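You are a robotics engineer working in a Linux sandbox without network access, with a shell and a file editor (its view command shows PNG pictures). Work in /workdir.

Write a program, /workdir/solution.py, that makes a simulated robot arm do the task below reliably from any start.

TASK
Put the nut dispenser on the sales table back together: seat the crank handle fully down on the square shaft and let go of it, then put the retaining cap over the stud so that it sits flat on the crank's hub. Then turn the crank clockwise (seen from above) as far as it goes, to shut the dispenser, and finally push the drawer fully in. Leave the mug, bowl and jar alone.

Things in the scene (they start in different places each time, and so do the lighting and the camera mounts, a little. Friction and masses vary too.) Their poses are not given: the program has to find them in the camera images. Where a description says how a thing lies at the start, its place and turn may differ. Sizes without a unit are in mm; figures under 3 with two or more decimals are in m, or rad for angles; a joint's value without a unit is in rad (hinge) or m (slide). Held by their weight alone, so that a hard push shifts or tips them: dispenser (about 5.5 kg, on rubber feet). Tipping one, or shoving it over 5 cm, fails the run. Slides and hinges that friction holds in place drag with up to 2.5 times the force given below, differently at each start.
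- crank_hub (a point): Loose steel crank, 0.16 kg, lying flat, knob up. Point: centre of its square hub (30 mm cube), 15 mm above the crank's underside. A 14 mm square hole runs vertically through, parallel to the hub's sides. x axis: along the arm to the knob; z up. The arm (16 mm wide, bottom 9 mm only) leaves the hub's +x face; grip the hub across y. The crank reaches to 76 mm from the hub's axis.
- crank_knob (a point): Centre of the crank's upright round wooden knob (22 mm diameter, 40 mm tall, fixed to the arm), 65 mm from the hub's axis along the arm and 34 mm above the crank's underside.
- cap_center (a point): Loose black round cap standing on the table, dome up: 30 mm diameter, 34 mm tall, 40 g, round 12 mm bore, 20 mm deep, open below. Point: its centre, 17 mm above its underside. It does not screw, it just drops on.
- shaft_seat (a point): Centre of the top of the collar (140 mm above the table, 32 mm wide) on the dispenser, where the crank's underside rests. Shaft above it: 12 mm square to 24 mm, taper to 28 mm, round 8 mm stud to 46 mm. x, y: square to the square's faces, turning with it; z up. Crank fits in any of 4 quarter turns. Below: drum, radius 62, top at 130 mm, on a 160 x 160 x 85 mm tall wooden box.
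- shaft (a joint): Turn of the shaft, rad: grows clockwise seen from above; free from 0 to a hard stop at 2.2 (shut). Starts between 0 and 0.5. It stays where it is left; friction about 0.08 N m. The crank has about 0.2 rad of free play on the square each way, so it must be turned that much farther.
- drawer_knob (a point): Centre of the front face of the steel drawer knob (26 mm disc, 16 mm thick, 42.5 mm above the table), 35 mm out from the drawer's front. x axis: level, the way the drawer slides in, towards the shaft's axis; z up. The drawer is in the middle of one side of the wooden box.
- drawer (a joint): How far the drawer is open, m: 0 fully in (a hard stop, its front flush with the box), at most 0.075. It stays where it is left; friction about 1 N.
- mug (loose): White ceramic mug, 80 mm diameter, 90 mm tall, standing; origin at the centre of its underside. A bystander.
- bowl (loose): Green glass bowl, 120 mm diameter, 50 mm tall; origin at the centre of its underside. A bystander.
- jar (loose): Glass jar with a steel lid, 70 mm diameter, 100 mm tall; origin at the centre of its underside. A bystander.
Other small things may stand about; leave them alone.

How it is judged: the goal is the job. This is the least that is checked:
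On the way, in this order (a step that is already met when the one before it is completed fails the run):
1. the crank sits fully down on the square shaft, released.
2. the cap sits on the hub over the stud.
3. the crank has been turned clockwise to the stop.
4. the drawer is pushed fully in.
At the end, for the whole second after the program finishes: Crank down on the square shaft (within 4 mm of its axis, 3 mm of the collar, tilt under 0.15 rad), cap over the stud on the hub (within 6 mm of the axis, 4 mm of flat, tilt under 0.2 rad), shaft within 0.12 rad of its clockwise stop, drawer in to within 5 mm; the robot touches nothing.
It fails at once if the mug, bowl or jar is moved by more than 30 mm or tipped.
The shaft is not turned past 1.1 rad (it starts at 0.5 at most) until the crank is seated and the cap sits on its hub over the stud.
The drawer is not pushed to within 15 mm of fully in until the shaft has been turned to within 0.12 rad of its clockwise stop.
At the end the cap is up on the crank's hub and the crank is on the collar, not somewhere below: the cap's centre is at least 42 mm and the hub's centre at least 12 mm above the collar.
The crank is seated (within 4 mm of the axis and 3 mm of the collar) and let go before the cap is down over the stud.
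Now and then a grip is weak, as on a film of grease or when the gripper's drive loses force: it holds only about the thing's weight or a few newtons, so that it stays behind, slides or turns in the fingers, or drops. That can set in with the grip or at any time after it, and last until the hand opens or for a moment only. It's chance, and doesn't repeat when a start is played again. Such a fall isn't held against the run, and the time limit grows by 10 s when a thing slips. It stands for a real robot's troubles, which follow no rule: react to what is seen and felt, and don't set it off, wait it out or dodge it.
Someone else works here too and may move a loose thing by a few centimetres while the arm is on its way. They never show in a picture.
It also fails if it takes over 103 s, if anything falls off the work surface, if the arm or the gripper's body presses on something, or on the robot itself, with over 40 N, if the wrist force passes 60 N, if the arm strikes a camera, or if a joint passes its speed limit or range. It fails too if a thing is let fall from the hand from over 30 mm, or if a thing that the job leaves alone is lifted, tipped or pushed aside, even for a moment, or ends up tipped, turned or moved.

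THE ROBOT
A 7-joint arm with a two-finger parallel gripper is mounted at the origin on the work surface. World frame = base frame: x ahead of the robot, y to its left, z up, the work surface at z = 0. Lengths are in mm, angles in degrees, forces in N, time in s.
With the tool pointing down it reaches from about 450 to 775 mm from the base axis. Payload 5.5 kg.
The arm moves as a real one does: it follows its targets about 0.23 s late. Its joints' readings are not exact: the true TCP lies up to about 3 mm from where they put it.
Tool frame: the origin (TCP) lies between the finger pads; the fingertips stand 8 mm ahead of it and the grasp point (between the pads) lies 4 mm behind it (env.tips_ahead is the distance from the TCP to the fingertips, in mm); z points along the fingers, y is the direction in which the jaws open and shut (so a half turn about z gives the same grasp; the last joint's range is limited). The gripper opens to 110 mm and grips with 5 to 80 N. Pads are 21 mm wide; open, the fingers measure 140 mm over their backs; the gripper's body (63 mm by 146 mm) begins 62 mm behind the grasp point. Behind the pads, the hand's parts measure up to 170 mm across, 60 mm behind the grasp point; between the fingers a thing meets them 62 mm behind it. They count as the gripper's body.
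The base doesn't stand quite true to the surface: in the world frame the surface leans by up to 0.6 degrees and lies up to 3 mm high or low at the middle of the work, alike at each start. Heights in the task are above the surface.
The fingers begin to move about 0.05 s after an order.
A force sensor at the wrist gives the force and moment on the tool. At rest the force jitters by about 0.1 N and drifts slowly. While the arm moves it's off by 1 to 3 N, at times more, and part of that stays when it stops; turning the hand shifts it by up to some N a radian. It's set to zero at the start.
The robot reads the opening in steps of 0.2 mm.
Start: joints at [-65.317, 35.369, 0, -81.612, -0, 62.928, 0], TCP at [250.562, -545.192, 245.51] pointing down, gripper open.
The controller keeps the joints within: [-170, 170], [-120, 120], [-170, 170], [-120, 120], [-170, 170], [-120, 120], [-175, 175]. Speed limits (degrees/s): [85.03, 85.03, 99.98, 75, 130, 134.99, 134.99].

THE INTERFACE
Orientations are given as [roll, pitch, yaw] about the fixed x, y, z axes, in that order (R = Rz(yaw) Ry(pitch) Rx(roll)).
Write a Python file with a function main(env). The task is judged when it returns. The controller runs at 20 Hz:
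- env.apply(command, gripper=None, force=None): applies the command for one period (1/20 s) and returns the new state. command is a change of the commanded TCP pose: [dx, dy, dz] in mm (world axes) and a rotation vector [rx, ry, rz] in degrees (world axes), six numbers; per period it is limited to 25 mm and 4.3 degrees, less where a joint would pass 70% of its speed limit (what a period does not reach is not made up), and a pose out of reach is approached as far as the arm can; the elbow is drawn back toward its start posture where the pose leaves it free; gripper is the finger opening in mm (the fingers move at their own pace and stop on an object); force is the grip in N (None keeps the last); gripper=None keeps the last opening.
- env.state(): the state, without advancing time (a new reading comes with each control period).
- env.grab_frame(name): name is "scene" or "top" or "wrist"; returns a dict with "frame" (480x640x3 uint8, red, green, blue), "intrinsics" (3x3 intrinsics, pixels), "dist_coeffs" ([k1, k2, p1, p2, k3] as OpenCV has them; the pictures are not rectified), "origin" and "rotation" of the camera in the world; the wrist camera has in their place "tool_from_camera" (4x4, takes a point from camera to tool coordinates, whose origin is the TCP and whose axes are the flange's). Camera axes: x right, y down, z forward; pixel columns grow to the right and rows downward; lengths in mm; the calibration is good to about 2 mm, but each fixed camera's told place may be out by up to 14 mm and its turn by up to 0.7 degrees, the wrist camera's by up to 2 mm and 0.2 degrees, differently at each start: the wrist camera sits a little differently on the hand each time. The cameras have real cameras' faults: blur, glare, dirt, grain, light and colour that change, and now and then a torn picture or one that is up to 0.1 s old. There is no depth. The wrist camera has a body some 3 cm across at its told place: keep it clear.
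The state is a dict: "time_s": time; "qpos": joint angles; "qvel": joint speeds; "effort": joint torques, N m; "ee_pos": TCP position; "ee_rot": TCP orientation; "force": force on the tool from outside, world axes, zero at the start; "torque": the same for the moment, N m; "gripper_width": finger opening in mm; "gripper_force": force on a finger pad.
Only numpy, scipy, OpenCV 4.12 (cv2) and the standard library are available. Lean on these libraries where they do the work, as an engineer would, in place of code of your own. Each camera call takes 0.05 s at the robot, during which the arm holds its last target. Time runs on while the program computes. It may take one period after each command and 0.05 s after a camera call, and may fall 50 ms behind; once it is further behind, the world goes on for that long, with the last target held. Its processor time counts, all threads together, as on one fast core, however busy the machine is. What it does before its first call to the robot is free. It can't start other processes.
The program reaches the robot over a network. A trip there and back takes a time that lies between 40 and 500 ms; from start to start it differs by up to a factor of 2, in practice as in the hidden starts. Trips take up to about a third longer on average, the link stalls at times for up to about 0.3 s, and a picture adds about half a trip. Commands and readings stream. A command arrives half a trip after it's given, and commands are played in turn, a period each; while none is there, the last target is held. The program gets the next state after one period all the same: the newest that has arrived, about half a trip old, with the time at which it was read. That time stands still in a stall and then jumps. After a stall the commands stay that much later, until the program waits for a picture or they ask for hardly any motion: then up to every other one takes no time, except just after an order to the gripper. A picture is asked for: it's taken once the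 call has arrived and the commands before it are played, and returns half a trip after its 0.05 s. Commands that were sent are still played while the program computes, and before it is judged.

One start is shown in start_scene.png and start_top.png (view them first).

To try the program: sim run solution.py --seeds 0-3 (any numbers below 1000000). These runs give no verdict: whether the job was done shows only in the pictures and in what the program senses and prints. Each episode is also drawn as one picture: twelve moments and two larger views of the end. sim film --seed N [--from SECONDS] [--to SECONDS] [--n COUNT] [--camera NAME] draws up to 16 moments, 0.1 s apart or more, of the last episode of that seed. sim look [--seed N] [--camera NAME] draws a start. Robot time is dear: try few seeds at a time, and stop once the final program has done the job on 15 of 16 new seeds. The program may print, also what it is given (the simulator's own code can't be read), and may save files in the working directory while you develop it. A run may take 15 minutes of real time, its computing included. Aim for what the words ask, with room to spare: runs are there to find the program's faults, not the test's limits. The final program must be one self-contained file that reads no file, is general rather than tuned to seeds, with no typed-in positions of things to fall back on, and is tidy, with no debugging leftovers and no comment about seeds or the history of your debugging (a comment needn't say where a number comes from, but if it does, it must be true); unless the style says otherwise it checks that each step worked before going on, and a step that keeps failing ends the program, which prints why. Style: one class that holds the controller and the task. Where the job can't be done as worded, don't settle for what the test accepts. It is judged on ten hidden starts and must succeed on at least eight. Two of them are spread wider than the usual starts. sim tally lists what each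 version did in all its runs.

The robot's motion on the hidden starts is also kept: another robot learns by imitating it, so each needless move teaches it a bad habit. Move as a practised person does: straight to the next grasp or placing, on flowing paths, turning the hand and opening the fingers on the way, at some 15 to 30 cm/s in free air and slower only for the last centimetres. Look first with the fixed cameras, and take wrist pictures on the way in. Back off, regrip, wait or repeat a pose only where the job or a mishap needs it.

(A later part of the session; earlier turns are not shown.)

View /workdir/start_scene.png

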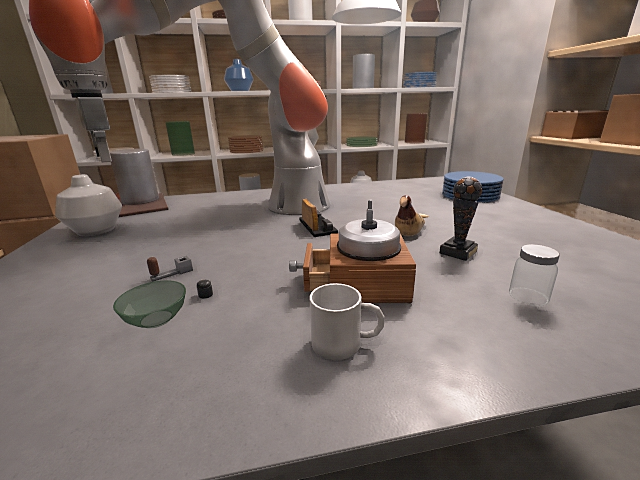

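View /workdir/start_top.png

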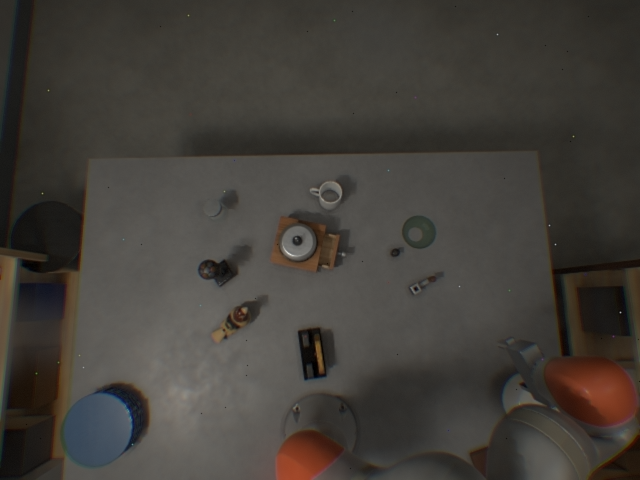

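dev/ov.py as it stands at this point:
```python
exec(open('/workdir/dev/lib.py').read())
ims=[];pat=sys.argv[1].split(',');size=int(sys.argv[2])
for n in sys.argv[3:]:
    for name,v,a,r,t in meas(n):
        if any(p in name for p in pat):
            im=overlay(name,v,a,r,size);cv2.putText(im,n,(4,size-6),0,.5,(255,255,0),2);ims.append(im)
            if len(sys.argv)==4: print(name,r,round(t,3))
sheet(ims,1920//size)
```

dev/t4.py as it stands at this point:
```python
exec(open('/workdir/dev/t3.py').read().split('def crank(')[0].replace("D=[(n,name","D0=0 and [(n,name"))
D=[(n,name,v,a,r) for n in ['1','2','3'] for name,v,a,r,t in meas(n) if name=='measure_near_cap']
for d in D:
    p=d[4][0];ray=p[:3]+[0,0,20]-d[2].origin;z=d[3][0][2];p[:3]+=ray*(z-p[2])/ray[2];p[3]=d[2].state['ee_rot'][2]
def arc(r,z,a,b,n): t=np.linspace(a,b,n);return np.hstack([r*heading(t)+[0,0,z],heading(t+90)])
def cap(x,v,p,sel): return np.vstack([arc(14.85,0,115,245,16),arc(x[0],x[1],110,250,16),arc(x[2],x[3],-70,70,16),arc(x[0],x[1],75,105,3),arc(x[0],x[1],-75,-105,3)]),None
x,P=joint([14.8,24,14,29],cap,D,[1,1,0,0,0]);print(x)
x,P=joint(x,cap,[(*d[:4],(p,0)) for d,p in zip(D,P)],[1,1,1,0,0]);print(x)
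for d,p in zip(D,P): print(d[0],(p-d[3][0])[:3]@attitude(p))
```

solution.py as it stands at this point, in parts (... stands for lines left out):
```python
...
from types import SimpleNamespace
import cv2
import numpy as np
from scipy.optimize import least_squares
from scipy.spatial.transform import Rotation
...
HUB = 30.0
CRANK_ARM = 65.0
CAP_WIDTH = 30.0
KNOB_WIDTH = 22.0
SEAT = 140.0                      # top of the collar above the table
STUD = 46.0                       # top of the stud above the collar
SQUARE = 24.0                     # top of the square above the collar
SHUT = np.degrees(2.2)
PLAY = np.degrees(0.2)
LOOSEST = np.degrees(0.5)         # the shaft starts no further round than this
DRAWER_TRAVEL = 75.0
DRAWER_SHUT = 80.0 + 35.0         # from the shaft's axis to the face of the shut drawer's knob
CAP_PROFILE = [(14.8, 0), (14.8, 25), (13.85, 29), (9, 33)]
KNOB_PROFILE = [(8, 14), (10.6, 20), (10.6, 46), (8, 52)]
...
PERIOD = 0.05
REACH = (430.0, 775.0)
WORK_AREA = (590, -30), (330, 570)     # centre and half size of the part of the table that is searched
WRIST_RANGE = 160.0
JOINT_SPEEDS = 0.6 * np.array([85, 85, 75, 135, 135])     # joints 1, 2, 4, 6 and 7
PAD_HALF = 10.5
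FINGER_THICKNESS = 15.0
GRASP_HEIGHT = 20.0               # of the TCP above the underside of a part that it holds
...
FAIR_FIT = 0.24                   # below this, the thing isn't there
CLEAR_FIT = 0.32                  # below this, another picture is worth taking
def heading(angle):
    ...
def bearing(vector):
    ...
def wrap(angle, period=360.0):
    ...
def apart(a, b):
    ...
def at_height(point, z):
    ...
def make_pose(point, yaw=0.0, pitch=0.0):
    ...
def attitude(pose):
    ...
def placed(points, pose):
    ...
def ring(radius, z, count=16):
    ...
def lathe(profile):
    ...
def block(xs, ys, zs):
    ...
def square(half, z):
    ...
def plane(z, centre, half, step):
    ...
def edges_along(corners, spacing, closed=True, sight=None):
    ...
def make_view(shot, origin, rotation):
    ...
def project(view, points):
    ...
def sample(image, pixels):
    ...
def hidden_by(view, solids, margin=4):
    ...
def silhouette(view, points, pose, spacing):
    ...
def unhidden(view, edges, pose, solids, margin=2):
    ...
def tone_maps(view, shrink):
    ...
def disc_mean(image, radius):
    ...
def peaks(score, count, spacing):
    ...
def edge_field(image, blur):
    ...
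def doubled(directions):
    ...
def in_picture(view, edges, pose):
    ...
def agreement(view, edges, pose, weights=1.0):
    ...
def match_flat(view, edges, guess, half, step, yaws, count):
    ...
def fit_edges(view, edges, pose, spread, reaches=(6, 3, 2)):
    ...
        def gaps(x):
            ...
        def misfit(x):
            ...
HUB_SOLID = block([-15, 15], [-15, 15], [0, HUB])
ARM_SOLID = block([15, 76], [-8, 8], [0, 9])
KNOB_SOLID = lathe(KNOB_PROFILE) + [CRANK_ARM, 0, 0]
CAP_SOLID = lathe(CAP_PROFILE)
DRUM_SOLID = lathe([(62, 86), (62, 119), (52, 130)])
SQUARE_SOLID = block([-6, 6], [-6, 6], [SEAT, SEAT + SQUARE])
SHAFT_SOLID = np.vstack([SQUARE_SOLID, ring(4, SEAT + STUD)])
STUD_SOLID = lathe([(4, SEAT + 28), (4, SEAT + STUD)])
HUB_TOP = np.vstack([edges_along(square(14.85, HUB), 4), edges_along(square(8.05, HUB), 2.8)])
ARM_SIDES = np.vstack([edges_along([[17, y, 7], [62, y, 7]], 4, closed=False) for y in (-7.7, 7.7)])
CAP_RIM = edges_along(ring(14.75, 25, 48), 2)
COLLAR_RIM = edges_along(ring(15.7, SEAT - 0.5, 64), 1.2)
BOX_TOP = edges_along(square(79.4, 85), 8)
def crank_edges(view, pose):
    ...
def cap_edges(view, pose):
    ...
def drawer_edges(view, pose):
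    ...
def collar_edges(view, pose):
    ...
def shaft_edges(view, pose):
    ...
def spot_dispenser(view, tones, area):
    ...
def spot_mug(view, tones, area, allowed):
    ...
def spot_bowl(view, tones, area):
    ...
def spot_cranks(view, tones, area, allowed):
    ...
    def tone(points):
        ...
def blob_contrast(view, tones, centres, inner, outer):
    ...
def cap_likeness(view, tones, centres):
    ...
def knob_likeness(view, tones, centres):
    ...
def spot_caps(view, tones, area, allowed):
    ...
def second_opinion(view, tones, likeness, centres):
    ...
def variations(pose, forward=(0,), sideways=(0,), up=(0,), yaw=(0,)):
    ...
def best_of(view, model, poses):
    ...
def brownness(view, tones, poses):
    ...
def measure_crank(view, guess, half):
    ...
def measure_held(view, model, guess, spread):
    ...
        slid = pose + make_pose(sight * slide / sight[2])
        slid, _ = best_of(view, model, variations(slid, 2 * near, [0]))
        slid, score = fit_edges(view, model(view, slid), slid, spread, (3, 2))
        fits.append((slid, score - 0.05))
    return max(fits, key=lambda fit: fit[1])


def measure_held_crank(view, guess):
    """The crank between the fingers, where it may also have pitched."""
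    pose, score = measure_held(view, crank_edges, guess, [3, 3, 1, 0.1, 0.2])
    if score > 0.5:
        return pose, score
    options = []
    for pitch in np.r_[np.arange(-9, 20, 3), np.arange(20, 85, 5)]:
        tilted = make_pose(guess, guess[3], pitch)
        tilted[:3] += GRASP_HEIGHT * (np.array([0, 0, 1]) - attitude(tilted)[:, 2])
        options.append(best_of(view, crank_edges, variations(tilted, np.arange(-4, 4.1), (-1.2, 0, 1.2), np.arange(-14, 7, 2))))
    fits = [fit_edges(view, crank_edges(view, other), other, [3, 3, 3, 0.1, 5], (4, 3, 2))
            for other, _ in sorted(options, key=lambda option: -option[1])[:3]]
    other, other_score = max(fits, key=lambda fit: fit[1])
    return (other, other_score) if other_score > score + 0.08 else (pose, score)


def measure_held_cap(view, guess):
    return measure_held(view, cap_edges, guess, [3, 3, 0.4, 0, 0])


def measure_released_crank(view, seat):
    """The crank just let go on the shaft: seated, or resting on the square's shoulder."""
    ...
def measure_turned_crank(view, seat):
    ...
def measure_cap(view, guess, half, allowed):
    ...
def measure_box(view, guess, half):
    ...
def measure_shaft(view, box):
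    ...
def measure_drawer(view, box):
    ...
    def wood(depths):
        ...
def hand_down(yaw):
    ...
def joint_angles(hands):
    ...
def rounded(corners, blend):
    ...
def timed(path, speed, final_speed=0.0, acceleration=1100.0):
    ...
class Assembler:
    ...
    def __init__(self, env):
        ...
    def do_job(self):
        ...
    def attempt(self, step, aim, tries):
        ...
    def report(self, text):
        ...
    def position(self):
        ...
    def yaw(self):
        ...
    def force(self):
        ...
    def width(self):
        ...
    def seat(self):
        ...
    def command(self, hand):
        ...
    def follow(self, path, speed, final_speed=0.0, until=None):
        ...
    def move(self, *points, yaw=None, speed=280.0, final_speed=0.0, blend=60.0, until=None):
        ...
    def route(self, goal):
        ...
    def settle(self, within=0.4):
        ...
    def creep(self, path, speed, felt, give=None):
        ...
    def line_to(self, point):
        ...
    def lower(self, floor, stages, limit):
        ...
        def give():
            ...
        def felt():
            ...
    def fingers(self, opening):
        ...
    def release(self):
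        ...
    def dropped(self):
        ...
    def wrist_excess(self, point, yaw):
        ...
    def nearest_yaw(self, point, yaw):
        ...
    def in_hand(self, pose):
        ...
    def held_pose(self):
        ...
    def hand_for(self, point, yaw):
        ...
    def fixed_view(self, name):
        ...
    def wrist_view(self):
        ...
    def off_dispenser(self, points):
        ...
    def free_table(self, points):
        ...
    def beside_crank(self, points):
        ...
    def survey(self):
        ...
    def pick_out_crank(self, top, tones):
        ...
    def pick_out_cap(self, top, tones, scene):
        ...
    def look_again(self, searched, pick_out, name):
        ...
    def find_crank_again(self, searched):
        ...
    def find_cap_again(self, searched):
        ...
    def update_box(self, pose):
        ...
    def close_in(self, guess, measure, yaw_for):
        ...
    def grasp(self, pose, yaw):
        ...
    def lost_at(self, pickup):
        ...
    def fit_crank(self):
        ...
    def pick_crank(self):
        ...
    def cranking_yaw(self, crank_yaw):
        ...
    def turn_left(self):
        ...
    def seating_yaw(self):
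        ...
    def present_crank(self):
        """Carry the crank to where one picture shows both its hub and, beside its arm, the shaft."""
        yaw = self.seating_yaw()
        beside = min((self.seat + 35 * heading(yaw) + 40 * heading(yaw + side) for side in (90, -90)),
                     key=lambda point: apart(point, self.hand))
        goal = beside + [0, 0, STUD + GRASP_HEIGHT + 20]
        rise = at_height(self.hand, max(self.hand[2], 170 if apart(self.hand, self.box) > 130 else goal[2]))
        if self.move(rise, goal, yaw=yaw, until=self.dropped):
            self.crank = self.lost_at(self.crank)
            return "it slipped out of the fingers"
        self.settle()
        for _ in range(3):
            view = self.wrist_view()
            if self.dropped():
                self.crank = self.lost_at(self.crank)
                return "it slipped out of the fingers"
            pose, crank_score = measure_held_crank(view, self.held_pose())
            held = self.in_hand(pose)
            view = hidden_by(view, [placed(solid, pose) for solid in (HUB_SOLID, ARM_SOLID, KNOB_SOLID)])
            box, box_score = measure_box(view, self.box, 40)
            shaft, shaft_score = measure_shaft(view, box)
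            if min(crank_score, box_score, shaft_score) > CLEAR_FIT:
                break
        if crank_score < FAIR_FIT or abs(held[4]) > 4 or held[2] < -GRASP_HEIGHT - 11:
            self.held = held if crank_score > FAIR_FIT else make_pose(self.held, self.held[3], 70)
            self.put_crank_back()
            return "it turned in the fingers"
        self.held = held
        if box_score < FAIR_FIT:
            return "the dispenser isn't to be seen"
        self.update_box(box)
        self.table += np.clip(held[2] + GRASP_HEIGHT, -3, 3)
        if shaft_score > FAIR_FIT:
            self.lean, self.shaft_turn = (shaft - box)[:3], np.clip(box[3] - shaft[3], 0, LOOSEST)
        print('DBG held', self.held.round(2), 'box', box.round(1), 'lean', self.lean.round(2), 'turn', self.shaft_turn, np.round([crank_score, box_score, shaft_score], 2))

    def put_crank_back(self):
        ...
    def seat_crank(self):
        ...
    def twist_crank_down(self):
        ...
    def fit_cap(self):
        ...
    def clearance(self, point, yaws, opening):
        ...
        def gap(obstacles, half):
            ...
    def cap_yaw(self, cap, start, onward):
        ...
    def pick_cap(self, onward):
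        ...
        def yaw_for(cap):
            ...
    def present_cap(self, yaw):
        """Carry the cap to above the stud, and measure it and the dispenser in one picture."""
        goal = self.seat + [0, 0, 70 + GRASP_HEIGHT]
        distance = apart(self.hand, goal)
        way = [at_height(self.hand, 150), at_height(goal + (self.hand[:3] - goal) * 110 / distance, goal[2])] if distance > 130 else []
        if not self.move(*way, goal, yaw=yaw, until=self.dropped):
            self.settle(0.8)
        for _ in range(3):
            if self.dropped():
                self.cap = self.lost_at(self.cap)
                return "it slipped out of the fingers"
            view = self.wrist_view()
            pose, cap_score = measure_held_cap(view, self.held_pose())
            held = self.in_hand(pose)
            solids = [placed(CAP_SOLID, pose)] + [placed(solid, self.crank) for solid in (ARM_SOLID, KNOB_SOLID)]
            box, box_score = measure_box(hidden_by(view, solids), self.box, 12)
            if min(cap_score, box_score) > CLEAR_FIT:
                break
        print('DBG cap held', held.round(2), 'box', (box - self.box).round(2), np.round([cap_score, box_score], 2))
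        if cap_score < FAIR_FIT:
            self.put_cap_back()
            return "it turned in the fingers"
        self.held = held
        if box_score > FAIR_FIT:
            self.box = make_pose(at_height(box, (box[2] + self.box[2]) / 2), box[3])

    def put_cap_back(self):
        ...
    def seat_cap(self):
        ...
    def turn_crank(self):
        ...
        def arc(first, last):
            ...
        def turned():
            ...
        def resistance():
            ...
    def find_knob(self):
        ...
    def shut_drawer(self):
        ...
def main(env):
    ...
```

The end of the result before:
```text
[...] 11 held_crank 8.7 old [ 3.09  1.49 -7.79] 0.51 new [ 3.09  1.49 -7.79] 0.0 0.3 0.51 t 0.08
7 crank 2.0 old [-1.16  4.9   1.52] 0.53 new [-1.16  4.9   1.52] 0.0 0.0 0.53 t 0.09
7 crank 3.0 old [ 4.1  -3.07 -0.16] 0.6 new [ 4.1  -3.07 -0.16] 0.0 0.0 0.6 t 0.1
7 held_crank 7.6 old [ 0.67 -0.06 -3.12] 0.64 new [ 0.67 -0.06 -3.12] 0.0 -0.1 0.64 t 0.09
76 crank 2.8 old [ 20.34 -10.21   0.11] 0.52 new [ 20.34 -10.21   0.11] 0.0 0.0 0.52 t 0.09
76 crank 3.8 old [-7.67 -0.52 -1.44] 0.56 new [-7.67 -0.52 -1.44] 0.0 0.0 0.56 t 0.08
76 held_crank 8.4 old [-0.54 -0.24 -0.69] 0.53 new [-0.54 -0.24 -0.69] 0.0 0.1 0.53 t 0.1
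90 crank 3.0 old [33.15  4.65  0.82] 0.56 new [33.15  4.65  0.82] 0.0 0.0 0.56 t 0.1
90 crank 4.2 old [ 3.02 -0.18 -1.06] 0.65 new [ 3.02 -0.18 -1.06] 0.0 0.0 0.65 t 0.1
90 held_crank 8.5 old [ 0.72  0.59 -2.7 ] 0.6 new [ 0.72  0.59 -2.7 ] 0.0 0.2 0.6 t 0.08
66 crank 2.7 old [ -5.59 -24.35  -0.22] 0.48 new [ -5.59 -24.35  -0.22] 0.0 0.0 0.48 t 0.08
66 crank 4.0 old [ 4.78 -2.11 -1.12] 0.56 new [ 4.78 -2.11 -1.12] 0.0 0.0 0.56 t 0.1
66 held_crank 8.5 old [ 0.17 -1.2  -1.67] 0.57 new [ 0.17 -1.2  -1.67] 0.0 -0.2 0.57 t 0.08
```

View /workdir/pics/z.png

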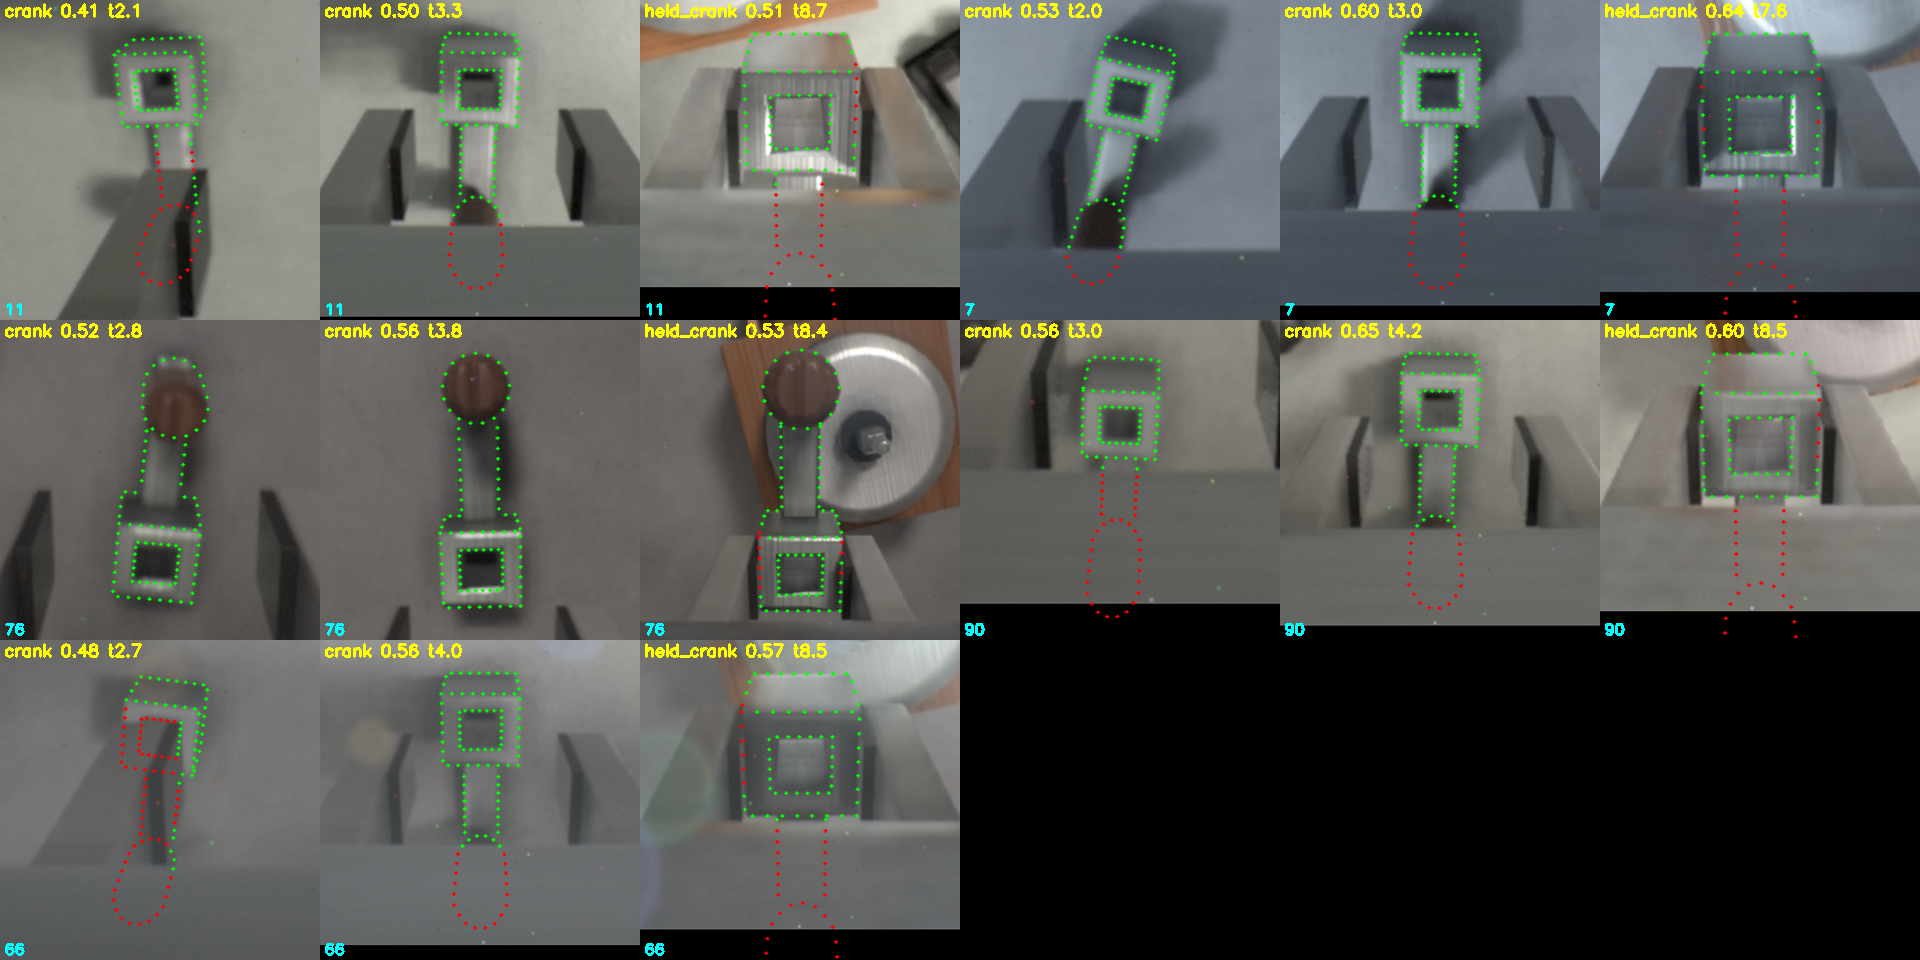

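```bash
cd /workdir; cat > dev/t8.py <<'E'
exec(open('/workdir/dev/lib.py').read())
fe=fit_edges;log=[]
def fit_edges(*a,**k):
    r=fe(*a,**k);log.append(r);return r
for n in sys.argv[1:]:
    for name,v,a,r,t in meas(n):
        if name in('measure_held_crank','measure_held_cap','measure_near_cap') and v.state['gripper_width']<33:
            s=v.state;tool=Rotation.from_euler('xyz',s['ee_rot'],degrees=True).as_matrix();v.clear[3:-3,3:-3]=1;w=s['gripper_width']/2
            v=hidden_by(v,[s['ee_pos']+p@tool.T for p in [block([-12,12],[k*(w+6),k*(w+16)],[-66,9]) for k in(-1,1)]+[block([-21,32],[-90,90],[-66])]])
            log.clear();(measure_held_crank if 'crank' in name else measure_held_cap)(v,a[0])
            print(n,name[13:],' '.join(f'{(p-a[0])[2]:5.1f}:{sc:.2f}' for p,sc in log))
E
OMP_NUM_THREADS=1 python3 dev/t8.py 0 1 2 3 4 5 6_0 6 7 8 11 59 66 76 79 90
```

```text
0 crank  -0.8:0.60  -9.0:0.48  -7.3:0.48  -4.2:0.52   2.3:0.53
0 cap  -1.4:0.43 -11.6:0.32  -8.2:0.27  -3.6:0.49   3.9:0.36
1 crank  -0.4:0.50 -11.3:0.34  -7.2:0.30  -4.4:0.43   2.7:0.44
1 cap  -0.3:0.48 -12.0:0.22  -7.8:0.28  -3.2:0.43   4.2:0.28
2 crank  -0.4:0.65 -11.4:0.29  -7.7:0.32  -0.8:0.64   0.3:0.62
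2 cap   0.8:0.35 -12.4:0.13  -7.9:0.12  -3.7:0.19   3.0:0.33
3 crank  -0.6:0.60 -13.0:0.35  -7.8:0.38  -1.0:0.60   3.8:0.50
3 cap  -0.9:0.48 -11.9:0.21  -7.9:0.36  -3.5:0.52   4.0:0.31
4 crank   0.2:0.46 -13.0:0.27  -7.1:0.45  -3.3:0.42   3.0:0.35  -1.1:0.46   1.8:0.37   2.0:0.48
4 cap  -0.1:0.56 -11.9:0.20  -7.9:0.16  -3.6:0.35   3.6:0.34
5 crank   0.7:0.41 -13.3:0.31  -9.4:0.39  -3.4:0.50   3.4:0.42  -3.8:0.49  -3.8:0.50  -3.2:0.46
5 cap   0.1:0.26 -12.0:0.26  -7.9:0.34  -4.0:0.27   3.8:0.26
5 cap  -0.0:0.35 -12.0:0.25  -7.8:0.28  -3.9:0.51   3.5:0.32
6_0 crank   0.3:0.35 -11.8:0.31  -7.5:0.44  -4.7:0.45   4.9:0.33  -5.4:0.51  -5.6:0.54  -6.8:0.49
6_0 crank   0.3:0.28 -11.8:0.31  -8.4:0.36  -5.8:0.38   3.5:0.20  -5.4:0.60  -5.5:0.59  -7.5:0.51
6_0 crank  -2.0:0.59 -10.7:0.46  -9.2:0.44  -2.6:0.62   3.9:0.38
6_0 cap  -1.8:0.50 -11.8:0.24  -7.7:0.25  -3.5:0.58   3.7:0.26
6 crank  -2.3:0.58 -11.4:0.43  -8.6:0.43  -2.8:0.60   4.7:0.38
6 cap  -0.5:0.53 -12.2:0.25  -8.2:0.26  -2.1:0.48   4.4:0.25
7 crank  -3.1:0.64 -14.5:0.35  -3.8:0.61  -3.4:0.63   2.7:0.41
7 cap  -0.3:0.37 -11.9:0.26  -7.8:0.29  -3.7:0.51   4.0:0.33
8 crank   0.3:0.51 -11.8:0.32  -8.1:0.35  -3.1:0.48   2.8:0.42
8 cap  -0.3:0.55 -11.8:0.25  -7.8:0.32  -2.9:0.49   4.4:0.34
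11 crank  -0.7:0.48  -8.8:0.50  -7.9:0.55  -4.6:0.49   2.8:0.44  -3.6:0.50  -0.8:0.48  -0.7:0.49
11 cap   1.1:0.56 -12.3:0.31  -8.3:0.28  -3.8:0.34   3.1:0.56
59 crank  -1.1:0.60 -12.0:0.39  -8.1:0.36  -3.7:0.50   3.1:0.47
59 cap  -0.9:0.51 -11.8:0.30  -7.8:0.32  -3.1:0.53   4.0:0.33
66 crank  -1.8:0.52 -11.4:0.32  -3.8:0.50  -2.6:0.55   2.6:0.44
66 cap  -0.1:0.30 -11.9:0.12  -8.0:0.22  -3.6:0.21   4.0:0.15
66 cap   0.1:0.29 -12.0:0.11  -8.2:0.19  -3.7:0.20   4.7:0.21
66 cap  -0.3:0.17 -12.0:0.17  -8.1:0.15  -3.8:0.16   4.4:0.22
76 crank  -0.7:0.54 -11.2:0.30  -7.9:0.48  -6.1:0.48   3.3:0.42
76 cap   0.5:0.45 -11.8:0.21  -8.1:0.21  -3.2:0.46   4.3:0.27
79 crank  -0.5:0.56 -12.3:0.32  -7.0:0.32  -1.5:0.52   3.1:0.45
90 crank  -2.6:0.61 -10.0:0.42  -9.0:0.37  -2.9:0.62   1.8:0.44
90 cap  -0.3:0.46 -11.9:0.23  -8.0:0.27  -2.9:0.41   3.0:0.38
```

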